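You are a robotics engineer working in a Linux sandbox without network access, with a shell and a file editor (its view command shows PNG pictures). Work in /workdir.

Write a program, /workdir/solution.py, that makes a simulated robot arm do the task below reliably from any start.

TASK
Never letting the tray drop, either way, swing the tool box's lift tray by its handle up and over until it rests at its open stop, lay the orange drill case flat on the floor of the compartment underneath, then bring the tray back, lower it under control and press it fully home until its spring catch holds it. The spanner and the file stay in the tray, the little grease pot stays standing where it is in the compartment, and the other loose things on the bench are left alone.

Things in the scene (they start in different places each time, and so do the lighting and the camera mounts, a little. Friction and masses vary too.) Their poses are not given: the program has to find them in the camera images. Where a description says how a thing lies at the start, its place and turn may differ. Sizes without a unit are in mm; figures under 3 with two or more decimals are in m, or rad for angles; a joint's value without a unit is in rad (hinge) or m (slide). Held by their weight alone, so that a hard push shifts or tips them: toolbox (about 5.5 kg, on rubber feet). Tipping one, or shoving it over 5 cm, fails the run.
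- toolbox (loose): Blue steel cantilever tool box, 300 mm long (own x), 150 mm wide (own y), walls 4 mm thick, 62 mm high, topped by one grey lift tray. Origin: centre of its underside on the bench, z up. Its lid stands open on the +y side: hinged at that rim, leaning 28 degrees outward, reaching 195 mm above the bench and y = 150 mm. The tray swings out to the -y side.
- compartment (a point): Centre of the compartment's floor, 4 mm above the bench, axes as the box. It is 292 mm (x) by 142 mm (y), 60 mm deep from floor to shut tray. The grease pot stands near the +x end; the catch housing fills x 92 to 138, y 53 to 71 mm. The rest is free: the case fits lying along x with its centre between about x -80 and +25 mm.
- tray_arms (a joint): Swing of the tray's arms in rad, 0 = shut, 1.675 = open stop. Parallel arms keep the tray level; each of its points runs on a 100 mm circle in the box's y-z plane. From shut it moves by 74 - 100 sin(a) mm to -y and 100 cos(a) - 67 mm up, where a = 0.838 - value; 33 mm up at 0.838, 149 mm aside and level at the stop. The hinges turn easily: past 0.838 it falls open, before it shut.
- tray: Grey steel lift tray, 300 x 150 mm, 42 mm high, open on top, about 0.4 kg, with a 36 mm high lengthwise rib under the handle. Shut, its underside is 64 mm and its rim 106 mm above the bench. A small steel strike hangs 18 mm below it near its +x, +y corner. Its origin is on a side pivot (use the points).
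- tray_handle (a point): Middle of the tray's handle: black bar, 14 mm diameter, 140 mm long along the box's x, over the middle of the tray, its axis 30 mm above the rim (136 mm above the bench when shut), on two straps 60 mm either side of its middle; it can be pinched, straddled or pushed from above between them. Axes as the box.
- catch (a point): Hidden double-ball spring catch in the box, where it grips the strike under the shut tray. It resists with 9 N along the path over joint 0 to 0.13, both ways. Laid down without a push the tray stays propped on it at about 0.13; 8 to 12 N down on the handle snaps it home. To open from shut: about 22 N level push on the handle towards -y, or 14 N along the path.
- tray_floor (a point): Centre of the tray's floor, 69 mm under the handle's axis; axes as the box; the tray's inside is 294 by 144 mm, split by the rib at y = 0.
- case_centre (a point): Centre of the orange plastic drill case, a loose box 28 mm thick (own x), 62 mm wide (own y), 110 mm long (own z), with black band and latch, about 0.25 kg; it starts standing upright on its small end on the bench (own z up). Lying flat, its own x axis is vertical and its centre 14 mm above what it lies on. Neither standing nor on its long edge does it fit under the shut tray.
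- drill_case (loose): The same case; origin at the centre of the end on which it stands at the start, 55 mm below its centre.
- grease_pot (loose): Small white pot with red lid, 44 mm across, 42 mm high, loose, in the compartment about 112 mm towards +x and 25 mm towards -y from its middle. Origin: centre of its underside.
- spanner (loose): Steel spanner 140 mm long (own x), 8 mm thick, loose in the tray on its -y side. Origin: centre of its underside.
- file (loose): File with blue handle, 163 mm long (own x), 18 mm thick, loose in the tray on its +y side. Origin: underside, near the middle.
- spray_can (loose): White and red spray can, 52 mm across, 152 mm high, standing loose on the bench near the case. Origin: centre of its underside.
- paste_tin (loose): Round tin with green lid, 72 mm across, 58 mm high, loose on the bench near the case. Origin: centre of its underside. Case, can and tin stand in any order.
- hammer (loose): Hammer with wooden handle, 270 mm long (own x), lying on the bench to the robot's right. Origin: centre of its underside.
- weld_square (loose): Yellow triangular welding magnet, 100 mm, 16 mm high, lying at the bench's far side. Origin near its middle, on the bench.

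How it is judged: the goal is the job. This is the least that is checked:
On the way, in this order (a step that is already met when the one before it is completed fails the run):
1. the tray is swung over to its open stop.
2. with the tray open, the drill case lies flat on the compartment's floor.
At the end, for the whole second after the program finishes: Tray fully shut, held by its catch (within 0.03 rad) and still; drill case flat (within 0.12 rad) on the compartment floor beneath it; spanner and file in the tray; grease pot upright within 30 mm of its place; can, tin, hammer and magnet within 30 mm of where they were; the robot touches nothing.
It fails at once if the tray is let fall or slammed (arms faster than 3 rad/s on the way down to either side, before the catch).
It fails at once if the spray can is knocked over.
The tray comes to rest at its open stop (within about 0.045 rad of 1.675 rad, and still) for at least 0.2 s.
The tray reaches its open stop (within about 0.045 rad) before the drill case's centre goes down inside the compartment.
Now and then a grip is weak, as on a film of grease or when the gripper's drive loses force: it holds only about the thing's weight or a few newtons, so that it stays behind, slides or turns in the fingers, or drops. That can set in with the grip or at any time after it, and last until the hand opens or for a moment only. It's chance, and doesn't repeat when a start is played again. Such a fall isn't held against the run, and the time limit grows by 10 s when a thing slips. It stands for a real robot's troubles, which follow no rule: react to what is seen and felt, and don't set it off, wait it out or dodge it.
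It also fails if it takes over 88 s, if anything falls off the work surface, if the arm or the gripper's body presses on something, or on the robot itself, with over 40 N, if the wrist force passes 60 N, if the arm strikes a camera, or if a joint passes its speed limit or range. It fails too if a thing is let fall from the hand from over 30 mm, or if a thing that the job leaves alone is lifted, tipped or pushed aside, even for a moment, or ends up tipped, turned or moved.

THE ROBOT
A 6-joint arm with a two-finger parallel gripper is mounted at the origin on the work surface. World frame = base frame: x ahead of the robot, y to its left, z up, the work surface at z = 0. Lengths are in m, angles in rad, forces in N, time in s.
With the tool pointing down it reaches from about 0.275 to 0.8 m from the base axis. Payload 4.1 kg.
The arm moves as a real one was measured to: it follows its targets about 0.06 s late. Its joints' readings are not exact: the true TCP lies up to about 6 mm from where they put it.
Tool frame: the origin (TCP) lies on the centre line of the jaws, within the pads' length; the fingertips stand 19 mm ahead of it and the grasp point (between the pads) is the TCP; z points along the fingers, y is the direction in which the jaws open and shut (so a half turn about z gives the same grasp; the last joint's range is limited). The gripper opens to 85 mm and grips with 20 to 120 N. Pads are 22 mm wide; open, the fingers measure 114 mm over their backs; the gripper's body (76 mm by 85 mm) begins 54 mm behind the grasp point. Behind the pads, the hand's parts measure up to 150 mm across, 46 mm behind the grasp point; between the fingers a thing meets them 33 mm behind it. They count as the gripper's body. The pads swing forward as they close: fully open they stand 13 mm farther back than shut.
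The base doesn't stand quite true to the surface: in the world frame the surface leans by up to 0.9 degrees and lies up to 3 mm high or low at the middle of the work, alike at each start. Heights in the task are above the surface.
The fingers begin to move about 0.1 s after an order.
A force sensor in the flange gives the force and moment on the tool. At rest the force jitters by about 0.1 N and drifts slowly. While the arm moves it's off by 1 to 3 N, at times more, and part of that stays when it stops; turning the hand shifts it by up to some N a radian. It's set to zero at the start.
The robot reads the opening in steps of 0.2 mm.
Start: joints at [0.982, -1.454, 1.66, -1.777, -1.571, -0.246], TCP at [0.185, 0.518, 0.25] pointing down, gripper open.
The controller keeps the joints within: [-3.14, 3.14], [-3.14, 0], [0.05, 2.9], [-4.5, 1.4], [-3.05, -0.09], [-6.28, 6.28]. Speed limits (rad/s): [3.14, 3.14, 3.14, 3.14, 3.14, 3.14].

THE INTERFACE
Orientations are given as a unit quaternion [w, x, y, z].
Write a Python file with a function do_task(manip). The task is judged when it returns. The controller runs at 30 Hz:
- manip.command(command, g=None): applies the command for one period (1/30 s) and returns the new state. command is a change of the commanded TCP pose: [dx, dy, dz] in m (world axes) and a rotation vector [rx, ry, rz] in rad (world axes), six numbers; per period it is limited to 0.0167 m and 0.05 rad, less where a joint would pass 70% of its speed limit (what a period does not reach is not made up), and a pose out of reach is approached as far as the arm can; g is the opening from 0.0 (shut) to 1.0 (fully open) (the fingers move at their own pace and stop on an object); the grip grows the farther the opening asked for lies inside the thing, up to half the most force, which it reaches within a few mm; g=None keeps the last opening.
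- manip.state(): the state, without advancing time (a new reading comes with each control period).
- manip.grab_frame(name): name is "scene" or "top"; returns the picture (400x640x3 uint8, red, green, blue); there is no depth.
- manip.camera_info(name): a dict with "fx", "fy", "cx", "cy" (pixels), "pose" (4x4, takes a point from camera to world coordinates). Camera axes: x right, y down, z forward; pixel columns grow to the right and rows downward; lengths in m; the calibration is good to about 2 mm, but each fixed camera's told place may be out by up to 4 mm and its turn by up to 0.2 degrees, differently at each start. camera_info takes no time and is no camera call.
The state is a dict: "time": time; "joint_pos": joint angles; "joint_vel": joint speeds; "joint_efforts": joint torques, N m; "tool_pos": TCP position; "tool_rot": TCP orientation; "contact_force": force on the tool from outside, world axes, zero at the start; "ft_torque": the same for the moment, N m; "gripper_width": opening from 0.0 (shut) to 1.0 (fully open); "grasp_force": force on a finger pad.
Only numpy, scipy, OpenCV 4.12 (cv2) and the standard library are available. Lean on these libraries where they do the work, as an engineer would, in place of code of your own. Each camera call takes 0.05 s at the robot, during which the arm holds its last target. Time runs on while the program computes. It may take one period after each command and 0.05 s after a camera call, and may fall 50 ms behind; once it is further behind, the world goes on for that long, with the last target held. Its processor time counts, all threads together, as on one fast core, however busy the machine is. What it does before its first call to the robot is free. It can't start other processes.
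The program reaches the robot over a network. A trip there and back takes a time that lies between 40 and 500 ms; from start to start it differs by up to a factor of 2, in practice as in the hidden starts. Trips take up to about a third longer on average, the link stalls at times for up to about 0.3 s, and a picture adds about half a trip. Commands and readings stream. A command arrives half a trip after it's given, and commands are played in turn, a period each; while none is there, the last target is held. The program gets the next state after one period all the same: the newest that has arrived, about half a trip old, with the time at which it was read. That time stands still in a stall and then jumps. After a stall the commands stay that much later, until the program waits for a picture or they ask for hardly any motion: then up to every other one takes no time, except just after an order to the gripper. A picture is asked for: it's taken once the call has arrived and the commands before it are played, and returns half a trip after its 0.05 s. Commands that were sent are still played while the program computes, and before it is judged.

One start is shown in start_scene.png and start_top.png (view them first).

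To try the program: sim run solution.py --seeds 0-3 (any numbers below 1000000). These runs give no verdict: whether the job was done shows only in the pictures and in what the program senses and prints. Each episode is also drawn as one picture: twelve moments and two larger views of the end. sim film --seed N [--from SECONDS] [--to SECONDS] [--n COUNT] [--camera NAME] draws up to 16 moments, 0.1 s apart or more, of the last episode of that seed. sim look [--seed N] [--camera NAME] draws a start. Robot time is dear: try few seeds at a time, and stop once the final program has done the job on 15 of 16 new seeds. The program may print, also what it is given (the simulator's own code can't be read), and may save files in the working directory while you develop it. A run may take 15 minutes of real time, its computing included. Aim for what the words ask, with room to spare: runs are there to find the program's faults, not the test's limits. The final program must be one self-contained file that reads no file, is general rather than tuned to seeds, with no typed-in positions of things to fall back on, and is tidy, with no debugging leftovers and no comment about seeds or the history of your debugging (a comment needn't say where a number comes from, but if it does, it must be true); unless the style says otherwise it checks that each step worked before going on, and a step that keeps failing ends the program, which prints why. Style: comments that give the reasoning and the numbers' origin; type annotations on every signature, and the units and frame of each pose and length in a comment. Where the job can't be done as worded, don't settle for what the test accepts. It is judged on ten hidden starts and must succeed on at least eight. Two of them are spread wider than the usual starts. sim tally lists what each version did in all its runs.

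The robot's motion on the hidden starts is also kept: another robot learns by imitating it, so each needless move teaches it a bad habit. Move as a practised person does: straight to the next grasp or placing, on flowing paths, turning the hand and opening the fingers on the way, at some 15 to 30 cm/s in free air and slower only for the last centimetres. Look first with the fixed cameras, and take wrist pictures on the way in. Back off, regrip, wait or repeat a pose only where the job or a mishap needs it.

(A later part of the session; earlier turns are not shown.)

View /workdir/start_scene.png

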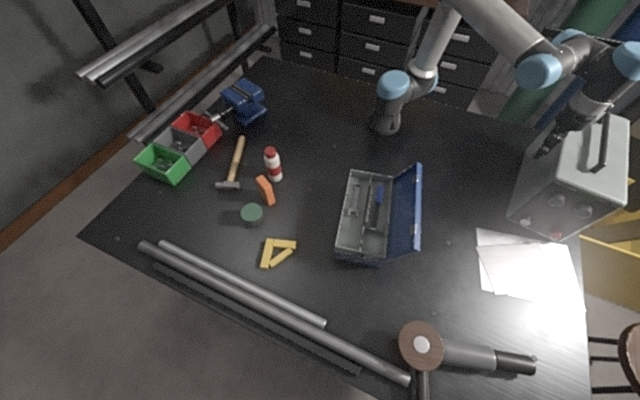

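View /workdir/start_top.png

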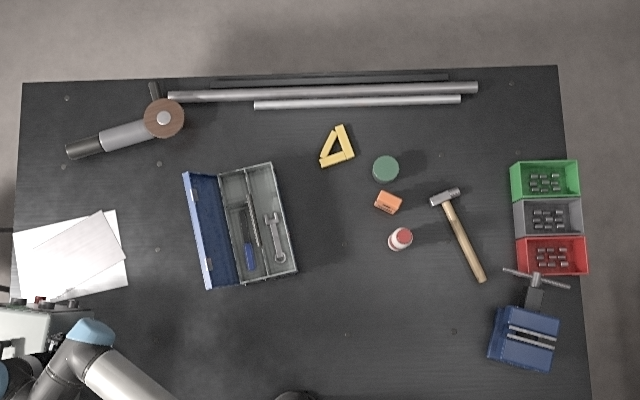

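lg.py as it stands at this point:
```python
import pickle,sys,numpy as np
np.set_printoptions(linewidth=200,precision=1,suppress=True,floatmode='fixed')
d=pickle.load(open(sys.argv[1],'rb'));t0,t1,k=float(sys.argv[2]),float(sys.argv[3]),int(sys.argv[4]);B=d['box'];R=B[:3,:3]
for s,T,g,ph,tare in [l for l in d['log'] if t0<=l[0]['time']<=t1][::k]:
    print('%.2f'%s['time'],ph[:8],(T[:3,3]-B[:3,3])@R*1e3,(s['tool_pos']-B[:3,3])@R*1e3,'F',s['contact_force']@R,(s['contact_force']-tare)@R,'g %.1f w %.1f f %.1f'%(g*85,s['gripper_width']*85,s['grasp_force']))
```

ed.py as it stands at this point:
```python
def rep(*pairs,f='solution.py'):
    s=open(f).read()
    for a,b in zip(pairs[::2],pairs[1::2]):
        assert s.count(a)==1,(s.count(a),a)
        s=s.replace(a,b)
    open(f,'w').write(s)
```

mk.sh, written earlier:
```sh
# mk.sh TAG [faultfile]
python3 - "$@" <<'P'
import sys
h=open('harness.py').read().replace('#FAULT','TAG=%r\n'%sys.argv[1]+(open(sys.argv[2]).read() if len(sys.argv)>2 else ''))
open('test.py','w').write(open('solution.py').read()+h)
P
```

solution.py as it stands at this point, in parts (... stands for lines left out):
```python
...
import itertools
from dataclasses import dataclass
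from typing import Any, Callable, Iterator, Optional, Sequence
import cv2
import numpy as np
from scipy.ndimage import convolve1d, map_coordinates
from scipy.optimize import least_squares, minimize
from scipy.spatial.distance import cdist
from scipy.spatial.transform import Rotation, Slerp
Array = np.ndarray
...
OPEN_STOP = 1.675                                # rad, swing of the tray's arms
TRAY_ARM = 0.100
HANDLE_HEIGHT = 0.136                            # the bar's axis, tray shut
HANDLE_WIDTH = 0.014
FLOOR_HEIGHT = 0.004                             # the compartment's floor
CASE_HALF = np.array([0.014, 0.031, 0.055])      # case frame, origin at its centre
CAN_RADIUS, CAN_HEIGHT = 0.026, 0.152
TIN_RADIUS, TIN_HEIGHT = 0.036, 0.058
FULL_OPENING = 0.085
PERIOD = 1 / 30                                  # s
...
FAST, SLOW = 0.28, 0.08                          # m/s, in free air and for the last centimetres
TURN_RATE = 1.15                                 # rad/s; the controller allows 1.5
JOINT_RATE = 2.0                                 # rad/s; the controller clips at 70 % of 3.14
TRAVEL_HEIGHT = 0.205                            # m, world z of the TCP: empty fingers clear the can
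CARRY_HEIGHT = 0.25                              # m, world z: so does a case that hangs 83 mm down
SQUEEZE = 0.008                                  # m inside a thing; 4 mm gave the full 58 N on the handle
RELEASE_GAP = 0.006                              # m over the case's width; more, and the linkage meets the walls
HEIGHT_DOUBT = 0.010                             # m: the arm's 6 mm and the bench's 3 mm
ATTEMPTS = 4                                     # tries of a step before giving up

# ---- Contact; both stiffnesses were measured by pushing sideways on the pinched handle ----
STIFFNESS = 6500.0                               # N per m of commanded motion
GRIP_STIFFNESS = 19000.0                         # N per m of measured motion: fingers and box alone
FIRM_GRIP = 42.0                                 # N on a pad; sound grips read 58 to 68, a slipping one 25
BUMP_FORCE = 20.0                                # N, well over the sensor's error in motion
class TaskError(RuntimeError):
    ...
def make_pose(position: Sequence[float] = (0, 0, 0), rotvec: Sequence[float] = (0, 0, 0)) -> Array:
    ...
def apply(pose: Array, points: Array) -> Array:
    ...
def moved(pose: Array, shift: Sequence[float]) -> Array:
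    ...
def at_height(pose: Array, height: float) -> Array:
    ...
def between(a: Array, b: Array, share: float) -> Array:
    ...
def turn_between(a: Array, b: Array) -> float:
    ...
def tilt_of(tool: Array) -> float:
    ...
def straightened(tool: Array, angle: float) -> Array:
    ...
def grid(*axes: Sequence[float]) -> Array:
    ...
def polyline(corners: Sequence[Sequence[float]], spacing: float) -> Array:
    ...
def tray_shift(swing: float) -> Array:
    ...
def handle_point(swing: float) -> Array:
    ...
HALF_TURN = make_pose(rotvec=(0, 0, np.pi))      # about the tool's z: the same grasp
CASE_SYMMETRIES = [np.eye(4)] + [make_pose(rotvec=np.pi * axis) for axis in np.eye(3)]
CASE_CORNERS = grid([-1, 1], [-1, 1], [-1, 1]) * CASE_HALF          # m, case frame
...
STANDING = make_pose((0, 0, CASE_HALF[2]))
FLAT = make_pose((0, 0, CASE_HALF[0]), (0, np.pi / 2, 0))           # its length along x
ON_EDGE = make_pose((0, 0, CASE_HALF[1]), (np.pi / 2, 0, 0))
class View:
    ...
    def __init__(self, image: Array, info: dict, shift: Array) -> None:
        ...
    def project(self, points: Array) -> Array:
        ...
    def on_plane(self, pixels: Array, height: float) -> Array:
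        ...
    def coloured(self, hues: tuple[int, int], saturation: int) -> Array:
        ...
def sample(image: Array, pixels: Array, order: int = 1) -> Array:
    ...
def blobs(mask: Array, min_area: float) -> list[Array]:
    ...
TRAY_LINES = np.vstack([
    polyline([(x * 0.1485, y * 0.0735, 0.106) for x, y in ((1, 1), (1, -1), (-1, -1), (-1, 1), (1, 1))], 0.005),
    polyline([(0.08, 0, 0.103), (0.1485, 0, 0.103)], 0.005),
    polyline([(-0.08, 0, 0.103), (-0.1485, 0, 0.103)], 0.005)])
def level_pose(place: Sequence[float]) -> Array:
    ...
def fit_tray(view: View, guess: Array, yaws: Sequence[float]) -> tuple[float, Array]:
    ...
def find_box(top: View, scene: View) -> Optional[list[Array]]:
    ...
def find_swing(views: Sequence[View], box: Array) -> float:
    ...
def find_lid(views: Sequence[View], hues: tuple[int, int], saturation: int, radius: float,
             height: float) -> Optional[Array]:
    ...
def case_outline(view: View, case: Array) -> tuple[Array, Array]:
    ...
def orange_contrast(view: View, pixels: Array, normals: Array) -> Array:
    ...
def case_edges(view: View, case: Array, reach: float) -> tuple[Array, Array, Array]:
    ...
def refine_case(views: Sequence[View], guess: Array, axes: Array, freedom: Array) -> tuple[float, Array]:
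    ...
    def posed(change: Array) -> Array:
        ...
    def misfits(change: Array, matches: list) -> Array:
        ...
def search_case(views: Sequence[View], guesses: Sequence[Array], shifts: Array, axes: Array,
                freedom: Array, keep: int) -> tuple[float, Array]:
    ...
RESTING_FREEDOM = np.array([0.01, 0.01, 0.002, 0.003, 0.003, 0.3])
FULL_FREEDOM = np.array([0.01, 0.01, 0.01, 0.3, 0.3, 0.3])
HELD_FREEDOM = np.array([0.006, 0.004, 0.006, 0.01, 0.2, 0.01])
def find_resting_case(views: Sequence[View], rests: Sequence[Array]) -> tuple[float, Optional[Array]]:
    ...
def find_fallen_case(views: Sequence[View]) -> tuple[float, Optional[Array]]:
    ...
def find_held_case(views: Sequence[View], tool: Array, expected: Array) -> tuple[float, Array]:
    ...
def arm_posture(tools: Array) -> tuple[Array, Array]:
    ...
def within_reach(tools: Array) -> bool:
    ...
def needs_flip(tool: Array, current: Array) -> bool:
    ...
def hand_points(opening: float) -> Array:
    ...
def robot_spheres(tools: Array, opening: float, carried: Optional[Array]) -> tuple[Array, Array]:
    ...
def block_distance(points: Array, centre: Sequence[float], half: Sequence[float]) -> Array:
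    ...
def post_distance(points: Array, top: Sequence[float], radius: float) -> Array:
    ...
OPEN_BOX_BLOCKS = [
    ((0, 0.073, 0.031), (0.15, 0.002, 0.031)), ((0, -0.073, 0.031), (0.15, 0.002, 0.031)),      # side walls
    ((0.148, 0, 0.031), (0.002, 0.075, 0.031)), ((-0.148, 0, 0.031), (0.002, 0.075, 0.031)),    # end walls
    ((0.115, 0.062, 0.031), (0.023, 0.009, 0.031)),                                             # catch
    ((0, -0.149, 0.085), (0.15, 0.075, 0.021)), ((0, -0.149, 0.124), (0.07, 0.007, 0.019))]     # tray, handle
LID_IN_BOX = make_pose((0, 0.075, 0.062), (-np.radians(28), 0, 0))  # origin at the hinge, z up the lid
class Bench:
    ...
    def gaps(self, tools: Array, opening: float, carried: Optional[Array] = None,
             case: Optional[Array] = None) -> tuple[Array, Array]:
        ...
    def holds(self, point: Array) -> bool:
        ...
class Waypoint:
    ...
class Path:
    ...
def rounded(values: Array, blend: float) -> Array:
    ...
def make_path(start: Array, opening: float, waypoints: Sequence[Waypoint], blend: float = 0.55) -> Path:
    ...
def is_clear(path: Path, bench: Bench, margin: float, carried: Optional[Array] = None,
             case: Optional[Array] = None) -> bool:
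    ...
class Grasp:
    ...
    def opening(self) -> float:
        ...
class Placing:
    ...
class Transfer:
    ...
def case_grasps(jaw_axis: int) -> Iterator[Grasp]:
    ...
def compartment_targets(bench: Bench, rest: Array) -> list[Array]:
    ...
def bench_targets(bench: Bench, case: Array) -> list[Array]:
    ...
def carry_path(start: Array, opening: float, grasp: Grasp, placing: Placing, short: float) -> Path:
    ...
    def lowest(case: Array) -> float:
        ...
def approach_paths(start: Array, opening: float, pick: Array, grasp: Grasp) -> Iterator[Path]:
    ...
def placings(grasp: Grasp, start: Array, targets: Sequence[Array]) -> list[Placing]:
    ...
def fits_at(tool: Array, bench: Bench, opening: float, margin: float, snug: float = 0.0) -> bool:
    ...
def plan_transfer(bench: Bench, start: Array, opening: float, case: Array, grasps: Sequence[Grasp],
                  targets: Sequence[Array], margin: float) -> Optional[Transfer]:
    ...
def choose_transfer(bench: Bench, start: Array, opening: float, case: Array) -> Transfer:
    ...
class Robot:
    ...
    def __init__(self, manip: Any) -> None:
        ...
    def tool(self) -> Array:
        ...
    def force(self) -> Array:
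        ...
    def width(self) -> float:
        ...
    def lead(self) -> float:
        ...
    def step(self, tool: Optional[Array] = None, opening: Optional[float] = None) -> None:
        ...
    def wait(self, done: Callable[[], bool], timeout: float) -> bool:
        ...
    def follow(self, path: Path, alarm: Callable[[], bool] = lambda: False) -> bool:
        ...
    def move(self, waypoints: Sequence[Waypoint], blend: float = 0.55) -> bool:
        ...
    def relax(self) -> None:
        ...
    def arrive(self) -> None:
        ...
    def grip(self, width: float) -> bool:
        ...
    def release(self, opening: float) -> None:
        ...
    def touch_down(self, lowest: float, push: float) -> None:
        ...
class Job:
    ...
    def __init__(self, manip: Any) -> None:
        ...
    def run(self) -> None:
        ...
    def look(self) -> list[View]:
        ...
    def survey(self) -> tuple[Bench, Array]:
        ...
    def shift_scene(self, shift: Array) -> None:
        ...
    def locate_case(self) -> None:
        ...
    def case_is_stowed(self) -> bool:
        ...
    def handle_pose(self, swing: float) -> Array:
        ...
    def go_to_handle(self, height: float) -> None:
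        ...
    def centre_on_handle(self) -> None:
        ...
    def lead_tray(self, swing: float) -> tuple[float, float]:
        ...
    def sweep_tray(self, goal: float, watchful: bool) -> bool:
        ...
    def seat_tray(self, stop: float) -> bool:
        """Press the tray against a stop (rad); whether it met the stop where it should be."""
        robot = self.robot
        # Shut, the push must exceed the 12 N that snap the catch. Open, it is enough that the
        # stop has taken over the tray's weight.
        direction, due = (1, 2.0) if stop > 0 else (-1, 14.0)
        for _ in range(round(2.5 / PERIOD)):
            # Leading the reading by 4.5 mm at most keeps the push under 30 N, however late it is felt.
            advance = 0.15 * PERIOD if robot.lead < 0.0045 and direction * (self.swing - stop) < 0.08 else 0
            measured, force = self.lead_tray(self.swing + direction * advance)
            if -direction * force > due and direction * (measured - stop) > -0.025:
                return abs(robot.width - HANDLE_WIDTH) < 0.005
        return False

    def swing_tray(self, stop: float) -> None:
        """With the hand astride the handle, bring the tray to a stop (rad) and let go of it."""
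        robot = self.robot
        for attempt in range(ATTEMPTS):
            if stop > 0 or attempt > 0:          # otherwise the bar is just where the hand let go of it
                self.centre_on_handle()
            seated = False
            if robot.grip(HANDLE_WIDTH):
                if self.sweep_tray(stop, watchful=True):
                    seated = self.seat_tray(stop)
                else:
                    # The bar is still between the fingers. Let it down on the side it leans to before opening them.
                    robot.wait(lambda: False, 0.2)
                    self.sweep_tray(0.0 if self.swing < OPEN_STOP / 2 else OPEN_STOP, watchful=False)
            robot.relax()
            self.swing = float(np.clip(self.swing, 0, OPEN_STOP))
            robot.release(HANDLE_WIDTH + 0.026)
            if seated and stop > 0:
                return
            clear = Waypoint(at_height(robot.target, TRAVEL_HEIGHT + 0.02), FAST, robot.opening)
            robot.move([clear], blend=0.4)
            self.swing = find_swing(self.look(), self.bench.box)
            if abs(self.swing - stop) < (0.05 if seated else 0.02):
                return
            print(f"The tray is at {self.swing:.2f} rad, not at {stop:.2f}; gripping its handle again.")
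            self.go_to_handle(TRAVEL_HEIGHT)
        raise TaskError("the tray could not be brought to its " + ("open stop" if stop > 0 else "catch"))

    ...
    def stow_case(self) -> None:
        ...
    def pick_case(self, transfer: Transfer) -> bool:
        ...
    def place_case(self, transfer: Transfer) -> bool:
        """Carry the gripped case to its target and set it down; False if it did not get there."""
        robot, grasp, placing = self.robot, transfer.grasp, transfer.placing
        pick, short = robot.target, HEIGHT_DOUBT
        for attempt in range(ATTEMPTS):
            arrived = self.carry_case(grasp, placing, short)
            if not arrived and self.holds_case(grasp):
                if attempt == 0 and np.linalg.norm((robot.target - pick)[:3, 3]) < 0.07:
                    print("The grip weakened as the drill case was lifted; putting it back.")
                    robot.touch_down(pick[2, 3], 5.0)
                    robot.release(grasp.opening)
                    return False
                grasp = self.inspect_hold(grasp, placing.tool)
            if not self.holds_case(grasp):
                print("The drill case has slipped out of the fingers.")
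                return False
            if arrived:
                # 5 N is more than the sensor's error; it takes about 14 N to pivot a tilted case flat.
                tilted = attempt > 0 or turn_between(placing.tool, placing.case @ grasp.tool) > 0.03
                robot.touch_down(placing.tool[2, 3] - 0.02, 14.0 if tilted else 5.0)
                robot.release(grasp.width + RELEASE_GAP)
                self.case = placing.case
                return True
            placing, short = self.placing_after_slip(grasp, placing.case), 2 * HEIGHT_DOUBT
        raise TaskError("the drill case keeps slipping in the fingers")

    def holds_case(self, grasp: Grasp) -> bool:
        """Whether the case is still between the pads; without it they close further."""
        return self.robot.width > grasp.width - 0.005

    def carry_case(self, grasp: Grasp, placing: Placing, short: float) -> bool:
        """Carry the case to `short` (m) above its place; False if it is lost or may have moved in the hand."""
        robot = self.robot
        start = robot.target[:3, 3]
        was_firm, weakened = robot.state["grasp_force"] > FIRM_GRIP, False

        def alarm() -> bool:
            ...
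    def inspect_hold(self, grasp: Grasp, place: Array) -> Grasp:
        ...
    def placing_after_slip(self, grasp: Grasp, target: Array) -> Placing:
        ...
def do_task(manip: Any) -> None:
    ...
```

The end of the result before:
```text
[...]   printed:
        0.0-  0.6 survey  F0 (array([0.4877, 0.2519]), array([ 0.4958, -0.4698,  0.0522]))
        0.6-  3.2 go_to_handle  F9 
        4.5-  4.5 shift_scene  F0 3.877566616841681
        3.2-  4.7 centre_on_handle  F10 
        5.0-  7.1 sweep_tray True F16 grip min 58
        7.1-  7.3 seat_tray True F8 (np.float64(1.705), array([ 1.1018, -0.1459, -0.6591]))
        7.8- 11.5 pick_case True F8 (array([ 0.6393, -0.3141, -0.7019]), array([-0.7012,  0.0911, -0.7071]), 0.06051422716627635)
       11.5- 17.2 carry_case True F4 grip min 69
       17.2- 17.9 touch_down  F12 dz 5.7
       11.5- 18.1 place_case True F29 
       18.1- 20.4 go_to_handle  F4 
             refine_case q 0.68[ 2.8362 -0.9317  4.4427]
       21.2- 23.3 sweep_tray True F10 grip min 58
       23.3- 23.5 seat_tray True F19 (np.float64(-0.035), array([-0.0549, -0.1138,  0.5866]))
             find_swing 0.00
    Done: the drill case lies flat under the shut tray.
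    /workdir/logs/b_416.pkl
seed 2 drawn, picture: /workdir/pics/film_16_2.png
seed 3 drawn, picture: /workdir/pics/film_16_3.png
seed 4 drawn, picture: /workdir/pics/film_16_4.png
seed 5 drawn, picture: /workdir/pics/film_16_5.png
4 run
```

```bash
cd /workdir; python3 - <<'E'
import pickle,glob,numpy as np
np.set_printoptions(precision=1,suppress=True)
for f in sorted(glob.glob('logs/b_*')):
    L=pickle.load(open(f,'rb'))['log'];F=np.array([np.linalg.norm(l[0]['contact_force']) for l in L])
    print(f,[(round(L[i][0]['time'],2),L[i][3],round(F[i])) for i in np.argsort(-F)[:5]])
E
python3 lg.py logs/b_656.pkl 14.3 15 1;python3 lg.py logs/b_764.pkl 11.6 12 1; python3 lg.py logs/b_764.pkl 16.9 18.8 3; python3 lg.py logs/b_656.pkl 19.6 21 2; sim film --seed 4 --from 9.5 --to 20 --n 16 --camera scene
```

```text
logs/b_416.pkl [(23.66, '', 42), (23.63, '', 38), (23.61, '', 33), (7.46, '', 26), (17.96, 'place_case', 24)]
logs/b_656.pkl [(20.68, '', 43), (20.63, '', 37), (20.61, '', 34), (7.71, '', 30), (20.57, '', 28)]
logs/b_743.pkl [(22.32, '', 44), (22.3, '', 39), (7.91, '', 30), (22.24, '', 30), (7.88, '', 26)]
logs/b_764.pkl [(8.62, '', 39), (8.58, '', 39), (8.56, '', 36), (24.43, '', 34), (8.53, '', 33)]
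14.32 touch_do [-32.0   1.0  30.2] [-32.0   1.0  31.2] F [-0.1 -1.6 -4.1] [0.1 0.2 0.1] g 54.0 w 60.5 f 66.9
14.33 touch_do [-32.0   1.0  29.7] [-32.0   1.0  30.9] F [-0.1 -1.3 -4.0] [0.1 0.5 0.3] g 54.0 w 60.5 f 66.9
14.38 touch_do [-32.0   1.0  29.2] [-32.0   1.0  30.4] F [-0.1 -1.5 -4.0] [0.2 0.2 0.2] g 54.0 w 60.5 f 66.9
14.40 touch_do [-32.0   1.0  28.9] [-32.0   1.0  30.3] F [-0.1 -1.8 -4.1] [ 0.1 -0.1  0.1] g 54.0 w 60.5 f 66.9
14.45 touch_do [-32.0   1.0  28.4] [-32.0   1.0  29.8] F [-0.2 -1.5 -4.1] [0.0 0.3 0.1] g 54.0 w 60.5 f 66.9
14.48 touch_do [-32.0   1.0  28.3] [-32.0   1.0  29.3] F [-0.1 -1.4 -4.4] [ 0.1  0.3 -0.2] g 54.0 w 60.5 f 66.9
14.51 touch_do [-32.0   1.0  27.8] [-32.0   1.0  29.0] F [-0.0 -1.1 -3.1] [0.2 0.6 1.1] g 54.0 w 60.5 f 66.8
14.54 touch_do [-32.0   1.0  27.3] [-32.0   1.0  28.7] F [ 0.8 -1.5  7.3] [ 1.0  0.3 11.5] g 54.0 w 60.5 f 67.9
14.58 touch_do [-32.0   1.0  27.0] [-32.0   1.0  28.7] F [ 0.4 -1.5 11.2] [ 0.6  0.3 15.4] g 54.0 w 60.5 f 68.2
14.61 place_ca [-32.0   1.0  28.7] [-32.0   1.0  28.6] F [ 0.7 -1.4 15.6] [ 0.9  0.4 19.8] g 68.0 w 60.5 f 68.6
14.65 place_ca [-32.0   1.0  28.7] [-31.9   1.0  28.5] F [ 0.3 -1.7 21.1] [ 0.5  0.1 25.4] g 68.0 w 60.5 f 69.1
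14.68 place_ca [-32.0   1.0  28.7] [-31.9   1.0  28.4] F [ 0.1 -1.5 24.9] [ 0.3  0.2 29.1] g 68.0 w 60.5 f 69.5
14.72 place_ca [-32.0   1.0  28.7] [-31.9   1.0  28.8] F [-2.2 -0.7  5.5] [-1.9  1.0  9.8] g 68.0 w 60.5 f 67.5
14.75 place_ca [-32.0   1.0  28.7] [-31.9   1.0  29.0] F [-0.9 -1.0 -2.1] [-0.7  0.7  2.1] g 68.0 w 60.5 f 66.9
14.78 place_ca [-32.0   1.0  28.7] [-31.9   1.0  28.9] F [-0.4 -1.5 -1.0] [-0.2  0.2  3.2] g 68.0 w 60.5 f 66.9
14.80 place_ca [-32.0   1.0  28.7] [-31.9   1.0  28.9] F [-0.0 -1.5 -0.1] [0.2 0.3 4.1] g 68.0 w 60.5 f 67.0
14.82 place_ca [-32.0   1.0  28.7] [-31.9   1.0  28.9] F [-0.5 -1.3 -1.1] [-0.3  0.4  3.1] g 68.0 w 62.9 f 0.0
14.88 place_ca [-32.0   1.0  28.7] [-31.9   1.0  28.8] F [-0.7 -1.4 -1.1] [-0.4  0.4  3.1] g 68.0 w 67.8 f 0.0
14.92 go_to_ha [-32.0   1.0  28.7] [-32.0   1.0  28.8] F [-0.6 -1.7 -1.2] [ 0.1 -0.3 -0.1] g 68.0 w 68.0 f 0.0
14.93 go_to_ha [-32.0   1.0  28.8] [-31.9   1.0  28.8] F [-0.5 -1.5 -1.0] [ 0.2 -0.1  0.1] g 68.0 w 68.0 f 0.0
14.93 go_to_ha [-32.0   1.0  28.9] [-31.9   1.0  28.8] F [-0.5 -1.5 -1.0] [ 0.2 -0.1  0.1] g 68.0 w 68.0 f 0.0
14.93 go_to_ha [-32.0   1.0  29.3] [-31.9   1.0  28.8] F [-0.5 -1.5 -1.0] [ 0.2 -0.1  0.1] g 68.0 w 68.0 f 0.0
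14.93 go_to_ha [-32.0   1.0  30.2] [-31.9   1.0  28.8] F [-0.5 -1.5 -1.0] [ 0.1 -0.1  0.1] g 68.0 w 68.0 f 0.0
14.93 go_to_ha [-32.0   1.0  31.6] [-31.9   1.0  28.8] F [-0.5 -1.5 -1.0] [ 0.1 -0.1  0.1] g 68.0 w 68.0 f 0.0
14.93 go_to_ha [-32.0   1.0  33.8] [-31.9   1.0  28.8] F [-0.5 -1.5 -1.0] [ 0.1 -0.1  0.1] g 68.0 w 68.0 f 0.0
14.93 go_to_ha [-32.0   1.0  36.9] [-31.9   1.0  28.8] F [-0.5 -1.5 -1.0] [ 0.1 -0.1  0.1] g 68.0 w 68.0 f 0.0
11.61 pick_cas [ 155.4 -413.0   82.2] [ 155.4 -413.0   82.2] F [0.8 4.3 1.3] [0.2 0.1 0.3] g 54.0 w 81.9 f 0.0
11.62 pick_cas [ 155.4 -413.0   82.2] [ 155.4 -413.0   82.2] F [0.8 4.4 1.3] [0.3 0.2 0.3] g 54.0 w 81.9 f 0.0
11.68 pick_cas [ 155.4 -413.0   82.2] [ 155.4 -413.0   82.2] F [0.8 4.4 1.1] [0.2 0.1 0.2] g 54.0 w 79.7 f 0.0
11.71 pick_cas [ 155.4 -413.0   82.2] [ 155.4 -413.0   82.2] F [1.1 4.4 1.2] [0.6 0.2 0.2] g 54.0 w 76.4 f 0.0
11.75 pick_cas [ 155.4 -413.0   82.2] [ 155.4 -413.0   82.2] F [0.8 4.3 1.2] [0.2 0.1 0.3] g 54.0 w 70.7 f 0.0
11.78 pick_cas [ 155.4 -413.0   82.2] [ 155.4 -413.0   82.2] F [0.8 4.4 1.0] [0.3 0.1 0.1] g 54.0 w 67.3 f 0.0
11.82 pick_cas [ 155.4 -413.0   82.2] [ 155.4 -413.0   82.2] F [ 8.0  2.5 30.5] [ 7.5 -1.8 29.5] g 54.0 w 61.5 f 22.3
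11.84 pick_cas [ 155.4 -413.0   82.2] [ 155.6 -413.1   82.7] F [1.8 5.2 0.7] [ 1.2  1.0 -0.3] g 54.0 w 61.0 f 66.8
11.88 carry_ca [ 155.4 -413.0   82.2] [ 155.6 -413.1   82.5] F [1.5 4.6 3.2] [0.9 0.3 2.2] g 54.0 w 61.0 f 67.7
11.91 carry_ca [ 155.4 -413.0   82.2] [ 155.6 -413.0   82.5] F [1.8 4.2 4.5] [ 1.1 -0.0  3.3] g 54.0 w 61.0 f 67.5
11.95 carry_ca [ 155.4 -413.0   82.3] [ 155.6 -413.0   82.6] F [1.8 4.2 4.1] [ 1.1 -0.0  2.7] g 54.0 w 61.0 f 67.6
11.98 carry_ca [ 155.4 -413.0   82.6] [ 155.6 -413.0   82.5] F [1.9 4.2 4.3] [ 1.1 -0.1  2.8] g 54.0 w 61.0 f 67.6
16.91 carry_ca [-32.0   1.0  45.0] [-32.0   1.0  46.5] F [ 5.0  0.4 -5.5] [-0.1 -0.0  0.3] g 54.0 w 61.0 f 66.9
17.01 touch_do [-32.0   1.0  44.0] [-32.0   1.0  45.0] F [ 5.0  0.6 -5.3] [-0.1  0.2  0.4] g 54.0 w 61.0 f 66.9
17.11 touch_do [-32.0   1.0  42.8] [-32.0   1.0  44.2] F [ 4.9  0.6 -5.1] [-0.2  0.2  0.6] g 54.0 w 61.0 f 66.9
17.22 touch_do [-32.0   1.0  41.7] [-32.0   1.0  42.8] F [ 5.2  0.5 -5.3] [0.1 0.1 0.4] g 54.0 w 61.0 f 66.9
17.32 touch_do [-32.0   1.0  40.6] [-32.0   1.0  41.8] F [ 5.0  0.8 -4.8] [-0.1  0.4  0.9] g 54.0 w 61.0 f 66.9
17.42 touch_do [-32.0   1.0  39.5] [-32.0   1.0  40.6] F [ 5.5  0.6 -5.4] [0.4 0.1 0.3] g 54.0 w 61.0 f 66.9
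17.51 touch_do [-32.0   1.0  38.3] [-31.9   1.0  39.7] F [ 5.5  1.1 -5.2] [0.4 0.6 0.5] g 54.0 w 61.0 f 66.9
17.62 touch_do [-32.0   1.0  37.2] [-31.9   1.0  38.4] F [ 5.5  0.8 -5.4] [0.4 0.4 0.3] g 54.0 w 61.0 f 66.9
17.71 touch_do [-32.0   1.0  36.1] [-32.0   1.0  37.5] F [ 5.4  1.1 -5.3] [0.3 0.7 0.4] g 54.0 w 61.0 f 66.9
17.82 touch_do [-32.0   1.0  35.0] [-32.0   1.0  36.2] F [ 5.4  0.8 -5.3] [0.3 0.3 0.4] g 54.0 w 61.0 f 66.9
17.92 touch_do [-32.0   1.0  33.9] [-32.0   1.0  35.2] F [ 5.3  0.9 -5.1] [0.1 0.4 0.6] g 54.0 w 61.0 f 66.9
17.99 touch_do [-32.0   1.0  32.8] [-32.0   1.0  34.3] F [ 5.4  1.0 -5.5] [0.3 0.6 0.2] g 54.0 w 61.0 f 66.9
18.12 touch_do [-32.0   1.0  31.9] [-32.0   1.0  33.0] F [ 5.9  0.8 -5.2] [0.7 0.4 0.5] g 54.0 w 61.0 f 66.9
18.22 touch_do [-32.0   1.0  30.6] [-32.0   1.0  32.0] F [ 5.7  0.3 -5.0] [ 0.5 -0.2  0.7] g 54.0 w 61.0 f 67.0
18.32 touch_do [-32.0   1.0  29.7] [-32.0   1.0  31.1] F [7.2 0.1 1.9] [ 2.0 -0.3  7.6] g 54.0 w 61.0 f 67.6
18.42 touch_do [-32.0   1.0  28.8] [-32.0   1.0  30.5] F [ 8.5 -0.2  7.6] [ 3.4 -0.7 13.3] g 54.0 w 61.0 f 68.0
18.52 place_ca [-32.0   1.0  30.3] [-32.0   1.0  29.8] F [ 9.7 -0.3  9.9] [ 4.6 -0.8 15.6] g 68.0 w 61.0 f 68.2
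18.62 place_ca [-32.0   1.0  30.3] [-32.1   1.0  29.7] F [6.4 0.7 2.3] [1.3 0.2 8.0] g 68.0 w 61.0 f 67.6
18.71 place_ca [-32.0   1.0  30.3] [-32.0   1.0  30.5] F [ 4.6  0.6 -3.9] [-0.5  0.1  1.8] g 68.0 w 61.5 f 23.3
19.62 sweep_tr [  0.2 -21.6 154.3] [  0.2 -34.0 160.9] F [-1.6 -0.1  1.2] [-1.7  1.4  1.5] g 6.0 w 12.0 f 59.0
19.68 sweep_tr [  0.2 -16.3 150.8] [  0.2 -27.7 157.9] F [-1.0  1.1  1.0] [-1.1  2.6  1.4] g 6.0 w 12.0 f 59.0
19.75 sweep_tr [  0.2 -12.5 148.0] [  0.2 -20.5 153.7] F [-0.5  0.9 -0.0] [-0.5  2.4  0.3] g 6.0 w 12.0 f 58.9
19.82 sweep_tr [  0.2  -9.8 145.8] [  0.1 -15.4 150.3] F [ 0.8  0.5 -1.0] [ 0.7  2.0 -0.6] g 6.0 w 12.0 f 58.8
19.87 sweep_tr [  0.2  -7.6 143.9] [  0.1 -12.5 148.1] F [ 0.9  1.4 -1.5] [ 0.8  2.9 -1.2] g 6.0 w 12.0 f 58.8
19.95 sweep_tr [  0.2  -5.6 142.1] [  0.1  -9.0 145.3] F [-0.4  0.5  0.2] [-0.5  2.0  0.6] g 6.0 w 12.0 f 59.0
20.01 sweep_tr [  0.2  -3.7 140.3] [  0.2  -7.5 144.0] F [-4.1 -3.1  7.6] [-4.2 -1.6  7.9] g 6.0 w 12.0 f 59.7
20.08 sweep_tr [  0.1  -1.9 138.5] [  0.2  -5.5 142.2] F [-4.1 -2.4  5.4] [-4.2 -0.9  5.8] g 6.0 w 12.0 f 59.5
20.15 sweep_tr [  0.0  -0.7 137.3] [  0.1  -3.3 140.1] F [-0.2  0.4 -2.8] [-0.3  1.9 -2.4] g 6.0 w 12.0 f 58.7
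20.22 sweep_tr [  0.0  -0.1 136.7] [  0.0  -1.4 138.2] F [ 3.4  2.1 -6.7] [ 3.4  3.6 -6.3] g 6.0 w 12.0 f 58.4
20.28 seat_tra [  0.1  -0.1 136.6] [ -0.0  -0.3 137.0] F [ 3.4  0.5 -5.0] [ 3.3  2.0 -4.7] g 6.0 w 12.0 f 58.5
20.33 seat_tra [  0.1   0.6 135.8] [ -0.0   0.1 136.6] F [ 2.4  0.5 -3.8] [ 2.4  2.0 -3.5] g 6.0 w 12.0 f 58.6
20.42 seat_tra [  0.2   1.2 135.1] [  0.1   0.2 136.4] F [-0.9 -1.7  1.7] [-1.0 -0.2  2.1] g 6.0 w 12.0 f 59.3
20.48 seat_tra [  0.2   1.9 134.3] [  0.2   0.4 136.1] F [-6.3 -5.1 11.8] [-6.3 -3.6 12.2] g 6.0 w 12.0 f 60.3
20.53 seat_tra [  0.1   2.6 133.6] [  0.3   0.5 136.0] F [-10.0  -7.8  18.7] [-10.0  -6.3  19.0] g 6.0 w 12.0 f 61.0
20.61  [  0.3   0.5 136.0] [  0.5   0.8 135.7] F [-14.5 -11.9  28.4] [-14.6 -10.4  28.8] g 40.0 w 12.0 f 62.1
20.68  [  0.3   0.5 136.0] [  0.5   1.0 135.5] F [-18.1 -16.1  35.3] [-18.1 -14.6  35.7] g 40.0 w 12.0 f 62.9
20.75  [  0.3   0.5 136.0] [  0.3   0.3 136.4] F [-5.8 -4.0  2.1] [-5.8 -2.5  2.5] g 40.0 w 12.0 f 59.2
20.81  [  0.3   0.5 136.0] [  0.2   0.2 136.4] F [-4.4 -3.2  2.2] [-4.5 -1.7  2.5] g 40.0 w 12.5 f 36.8
20.88  [  0.3   0.5 136.0] [  0.3   0.4 136.1] F [ 0.3 -1.4 -0.3] [0.2 0.1 0.1] g 40.0 w 22.7 f 0.0
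20.93  [  0.3   0.5 136.0] [  0.3   0.5 136.0] F [ 0.3 -1.8 -0.1] [ 0.2 -0.3  0.3] g 40.0 w 30.2 f 0.0
picture: /workdir/pics/part_0_4.png
```

View /workdir/pics/part_0_4.png

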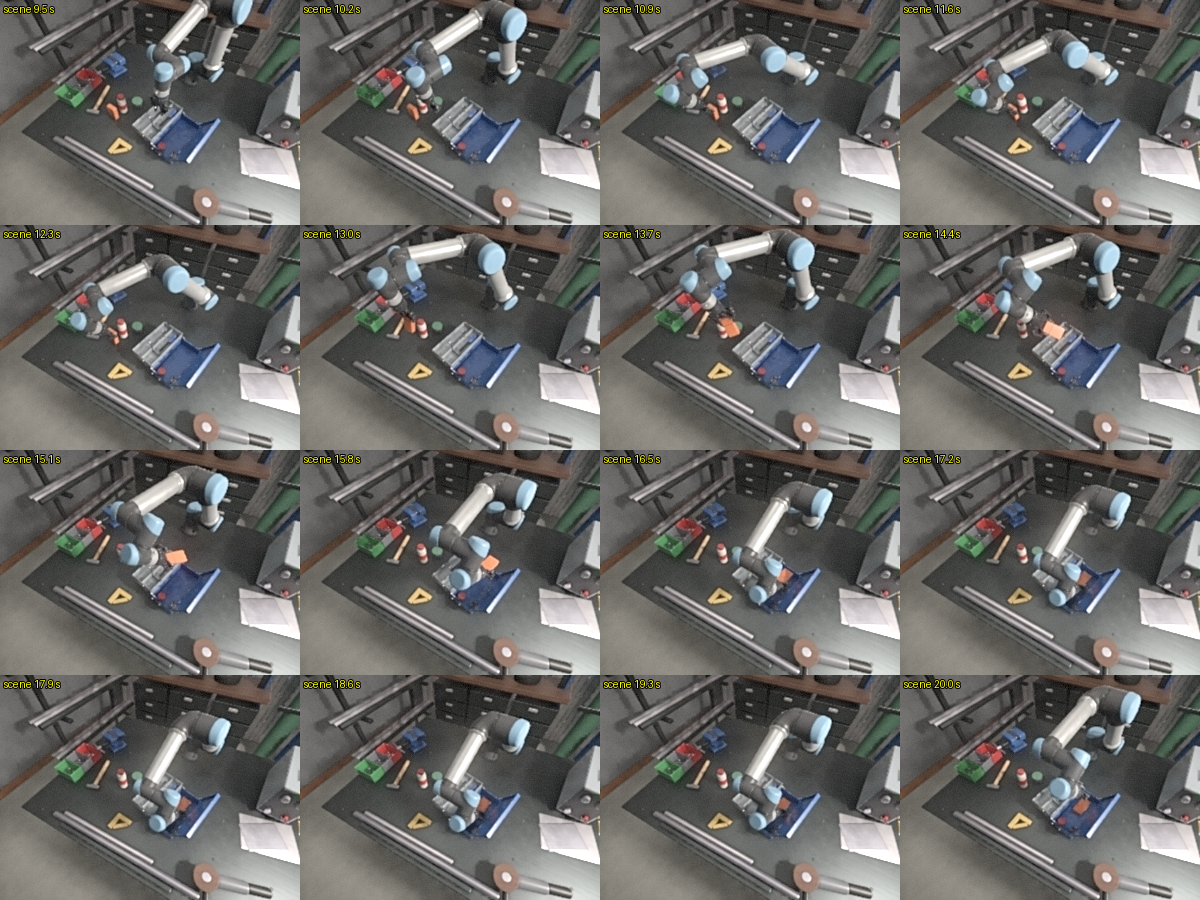

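```bash
cd /workdir; python3 lg.py logs/b_416.pkl 0.6 3.3 3 | cut -c1-120
cat >> ed.py <<'E'
def sec(a,b,new):
    s=open('solution.py').read();i=s.index(a);j=s.index(b,i);open('solution.py','w').write(s[:i]+new+s[j:])
E
python3 - <<'E'
from ed import *
sec('        # Shut, the push must exceed','    def swing_tray','''        # Shut, the push must exceed the 12 N that snap the catch. Open, it is enough that the stop
        # has taken over the tray's weight, and a hard push on the overhang would rock the box.
        # The push measured about 11 N per 0.01 rad that the order leads the reading, so bounding
        # that lead bounds the push however late it is felt.
        direction, due, max_lead = (1, 1.0, 0.006) if stop > 0 else (-1, 13.0, 0.018)
        advance = 0.0
        for _ in range(round(3 / PERIOD)):
            measured, force = self.lead_tray(self.swing + direction * advance)
            overrun = direction * (measured - stop)
            if -direction * force > due and overrun > -0.025:
                return abs(robot.width - HANDLE_WIDTH) < 0.005
            if overrun > 0.07:
                break
            advance = np.clip(max_lead - direction * (self.swing - measured), 0, 0.12 * PERIOD)
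        return False

''')
rep('''                # 5 N is more than the sensor's error; it takes about 14 N to pivot a tilted case flat.
                tilted = attempt > 0 or turn_between(placing.tool, placing.case @ grasp.tool) > 0.03
                robot.touch_down(placing.tool[2, 3] - 0.02, 14.0 if tilted else 5.0)
''','''                push = 5.0                       # N, more than the sensor's error
                if attempt > 0 or turn_between(placing.tool, placing.case @ grasp.tool) > 0.03:
                    # A case that lands tilted needs an eased grip, and a little more push, to pivot level.
                    robot.step(opening=grasp.width - 0.001)
                    push = 10.0
                robot.touch_down(placing.tool[2, 3] - 0.02, push)
''',"HEIGHT_DOUBT = 0.010                             # m: the arm's 6 mm and the bench's 3 mm","HEIGHT_DOUBT = 0.012                             # m: the arm's 6 mm, the bench's 3 mm and its lean")
E
cat > f1.py <<'E'
def _fault(s):
    # eased grip for 0.5 s late in the carry so that the case turns in the fingers
    r=s.job.robot
    if not s.used and s.phase[-1:]==['carry_case'] and s.job.bench.holds(r.target[:3,3]):s.used=True;s.n=15
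    if s.n>0:s.n-=1;return (0.0617 if r.state['grasp_force']>6 else r.width-.0001)/.085
E
sh mk.sh c f1.py; sim run test.py --seeds 6-7
```

```text
0.65 go_to_ha [-334.6  221.0  250.3] [-334.6  221.0  250.3] F [-0.1  0.1  0.2] [-0.1  0.1  0.2] g 85.0 w 85.0 f 0.0
0.76 go_to_ha [-334.1  220.7  250.3] [-334.6  221.0  250.3] F [-0.1 -0.1  0.1] [-0.1 -0.2  0.1] g 84.8 w 85.0 f 0.0
0.85 go_to_ha [-330.5  218.3  250.2] [-334.1  220.7  250.3] F [-0.2  0.0 -0.1] [-0.1 -0.0 -0.1] g 84.1 w 85.0 f 0.0
0.95 go_to_ha [-320.3  211.4  249.9] [-331.2  218.7  250.2] F [-0.8  0.8  0.5] [-0.7  0.7  0.5] g 82.4 w 84.8 f 0.0
1.06 go_to_ha [-303.1  199.9  249.3] [-321.1  211.9  249.9] F [-2.4  1.3 -0.1] [-2.0  1.0 -0.1] g 79.8 w 83.9 f 0.0
1.14 go_to_ha [-281.4  185.3  248.7] [-307.5  202.8  249.4] F [-1.5  1.2  1.6] [-0.8  0.8  1.4] g 76.8 w 82.6 f 0.0
1.27 go_to_ha [-258.5  169.9  248.0] [-280.9  185.0  248.7] F [-1.1  1.1 -0.2] [-0.2  0.6 -0.6] g 73.7 w 79.2 f 0.0
1.35 go_to_ha [-235.7  154.5  247.3] [-262.2  172.4  248.1] F [ 1.5 -0.3 -0.7] [ 2.2 -1.0 -1.0] g 70.7 w 76.9 f 0.0
1.46 go_to_ha [-212.8  139.1  246.6] [-238.9  156.7  247.4] F [ 2.0 -0.2  0.1] [ 2.3 -0.6 -0.1] g 67.6 w 73.8 f 0.0
1.57 go_to_ha [-189.9  123.8  245.9] [-214.1  140.1  246.6] F [ 1.6  0.5 -0.5] [ 1.6  0.2 -0.6] g 64.5 w 70.2 f 0.0
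1.66 go_to_ha [-167.0  108.4  245.1] [-193.1  126.0  246.0] F [ 1.5  1.4 -0.2] [ 1.2  1.0 -0.2] g 61.4 w 67.7 f 0.0
1.74 go_to_ha [-144.1   93.0  244.4] [-174.0  113.1  245.4] F [1.1 0.1 1.0] [ 0.6 -0.4  0.9] g 58.4 w 64.9 f 0.0
1.86 go_to_ha [-121.2   77.6  243.7] [-147.3   95.2  244.5] F [2.1 0.2 0.1] [ 1.4 -0.0  0.0] g 55.3 w 61.5 f 0.0
1.95 go_to_ha [-98.3  62.2 243.0] [-126.4   81.1  243.9] F [ 1.6 -0.2  0.5] [ 0.6 -0.4  0.4] g 52.2 w 58.6 f 0.0
2.07 go_to_ha [-75.5  46.8 242.3] [-99.6  63.2 243.1] F [3.6 0.4 1.2] [2.5 0.3 1.0] g 49.1 w 54.8 f 0.0
2.16 go_to_ha [-52.6  31.5 241.6] [-85.4  53.5 242.6] F [0.9 1.3 0.6] [-0.9  1.2  0.2] g 46.1 w 52.2 f 0.0
2.25 go_to_ha [-31.0  17.0 239.4] [-65.4  40.2 242.1] F [ 1.4 -0.7  0.4] [-0.3 -0.9  0.1] g 43.3 w 50.3 f 0.0
2.27 go_to_ha [-13.9   5.5 231.9] [-61.6  37.6 242.0] F [ 2.3 -0.6  0.2] [ 0.5 -0.6 -0.1] g 41.3 w 49.8 f 0.0
2.47 go_to_ha [ -4.0  -1.2 216.0] [-24.1  12.2 237.3] F [0.1 0.7 1.1] [-2.2  1.3  0.8] g 40.3 w 43.8 f 0.0
2.56 go_to_ha [ -0.5  -3.6 194.0] [-12.5   4.8 230.6] F [ 4.5 -1.8  0.9] [ 2.3 -1.3  0.5] g 40.0 w 42.7 f 0.0
2.65 go_to_ha [  0.0  -3.9 172.8] [ -3.7  -1.2 215.6] F [ 3.9 -1.4  2.0] [ 1.3 -0.8  1.3] g 40.0 w 41.0 f 0.0
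2.76 go_to_ha [  0.0  -3.9 157.2] [ -0.1  -3.7 191.7] F [ 3.9 -1.4 -0.2] [ 1.1 -0.6 -1.1] g 40.0 w 40.2 f 0.0
2.86 go_to_ha [  0.0  -3.9 147.2] [ -0.1  -4.0 170.8] F [ 2.7 -0.9 -0.8] [-0.4 -0.1 -1.4] g 40.0 w 40.1 f 0.0
2.97 go_to_ha [  0.0  -3.9 141.0] [ -0.1  -4.0 154.8] F [ 4.2 -1.2 -0.2] [ 1.0 -0.4 -0.6] g 40.0 w 40.1 f 0.0
3.06 go_to_ha [  0.0  -3.9 137.4] [ -0.1  -3.9 146.2] F [ 3.5 -1.1 -0.3] [ 0.2 -0.2 -0.6] g 40.0 w 40.1 f 0.0
3.16 go_to_ha [  0.0  -3.9 136.2] [ -0.1  -3.9 140.4] F [ 3.6 -1.8  0.4] [ 0.3 -0.9  0.2] g 40.0 w 40.1 f 0.0
3.27 centre_o [  0.0  -3.9 136.0] [ -0.0  -3.9 137.0] F [ 2.8 -0.8  0.2] [-0.5  0.3 -0.1] g 34.0 w 40.1 f 0.0
seed 6: ran (28.12 s, 0.11 s of it while the program computed)
  peaks (forces smoothed over 0.04 s; joint_speed as a share of its limit): {'wrist_N': 26.84, 'joint_speed': 0.6}
  printed:
        0.0-  0.5 survey  F0 (array([0.5035, 0.1886]), array([ 0.5202, -0.1786,  0.0548]))
        0.5-  3.3 go_to_handle  F3 
        5.0-  5.0 shift_scene  F0 4.315113745585348
        3.3-  5.2 centre_on_handle  F9 
        5.6-  7.7 sweep_tray True F16 grip min 58
        7.7-  8.1 seat_tray True F10 (np.float64(1.681), array([ 1.0515, -0.0829, -0.6526]))
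        8.5- 11.2 pick_case True F5 (array([ 0.7015, -0.0878, -0.7073]), array([-0.7051,  0.0527, -0.7071]), 0.0606764637002342)
       11.2- 14.3 carry_case False F5 grip min 7
             find_held_case q 0.47 turn 0.34[ -9.8581  -0.2559 -11.5759]
    The drill case has turned by 0.34 rad in the fingers.
       14.3- 16.7 inspect_hold  F3 
       16.7- 19.2 carry_case True F15 grip min 68
       19.2- 19.2 touch_down  F12 dz 26.2
       11.2- 19.6 place_case True F15 
       19.6- 21.7 go_to_handle  F6 
             refine_case q 0.73[2.4103 0.3228 3.4991]
       22.7- 24.8 sweep_tray True F9 grip min 58
       24.8- 25.2 seat_tray True F24 (np.float64(-0.024), array([0.0908, 0.0159, 0.5857]))
             find_swing 0.00
    Done: the drill case lies flat under the shut tray.
    /workdir/logs/c_686.pkl
seed 7: stopped at 22.50 s: the arm or the gripper's body pressed on something with over 40 N (gripper body on toolbox_c5) (22.5 s, 1.12 s of it while the program computed)
  peaks (forces smoothed over 0.04 s; joint_speed as a share of its limit): {'wrist_N': 51.18, 'joint_speed': 0.52}
  printed:
        0.0-  0.4 survey  F0 (array([0.5388, 0.2023]), array([ 0.6628, -0.1958,  0.0556]))
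        0.4-  3.3 go_to_handle  F6 
        4.7-  4.7 shift_scene  F0 3.727945268155472
        3.3-  4.9 centre_on_handle  F8 
        5.2-  7.3 sweep_tray True F16 grip min 58
        7.3-  7.6 seat_tray True F8 (np.float64(1.681), array([ 1.2117, -0.0551, -0.6104]))
        8.2- 10.9 pick_case True F10 (array([ 0.5483,  0.2635, -0.7937]), array([-0.7825,  0.1309, -0.6088]), 0.0606764637002342)
       10.9- 13.7 carry_case False F7 grip min 1
             find_held_case q 0.13 turn 0.86[10.546   5.8479 32.4995]
       13.7- 16.1 inspect_hold  F3 
    The drill case has slipped out of the fingers.
       10.9- 16.1 place_case False F7 
             find_fallen_case q 0.51
             find_fallen_case q 0.55
       16.9- 20.1 locate_case  F3 [ 0.1748  0.      0.9846  0.5491  0.9846  0.0001 -0.1748  0.2462 -0.0001  1.      0.      0.0308]
    The drill case is not yet flat in the compartment; grasping it again.
    /workdir/logs/c_673.pkl
seed 6 drawn, picture: /workdir/pics/film_18_6.png
seed 7 drawn, picture: /workdir/pics/film_18_7.png
2 run
```

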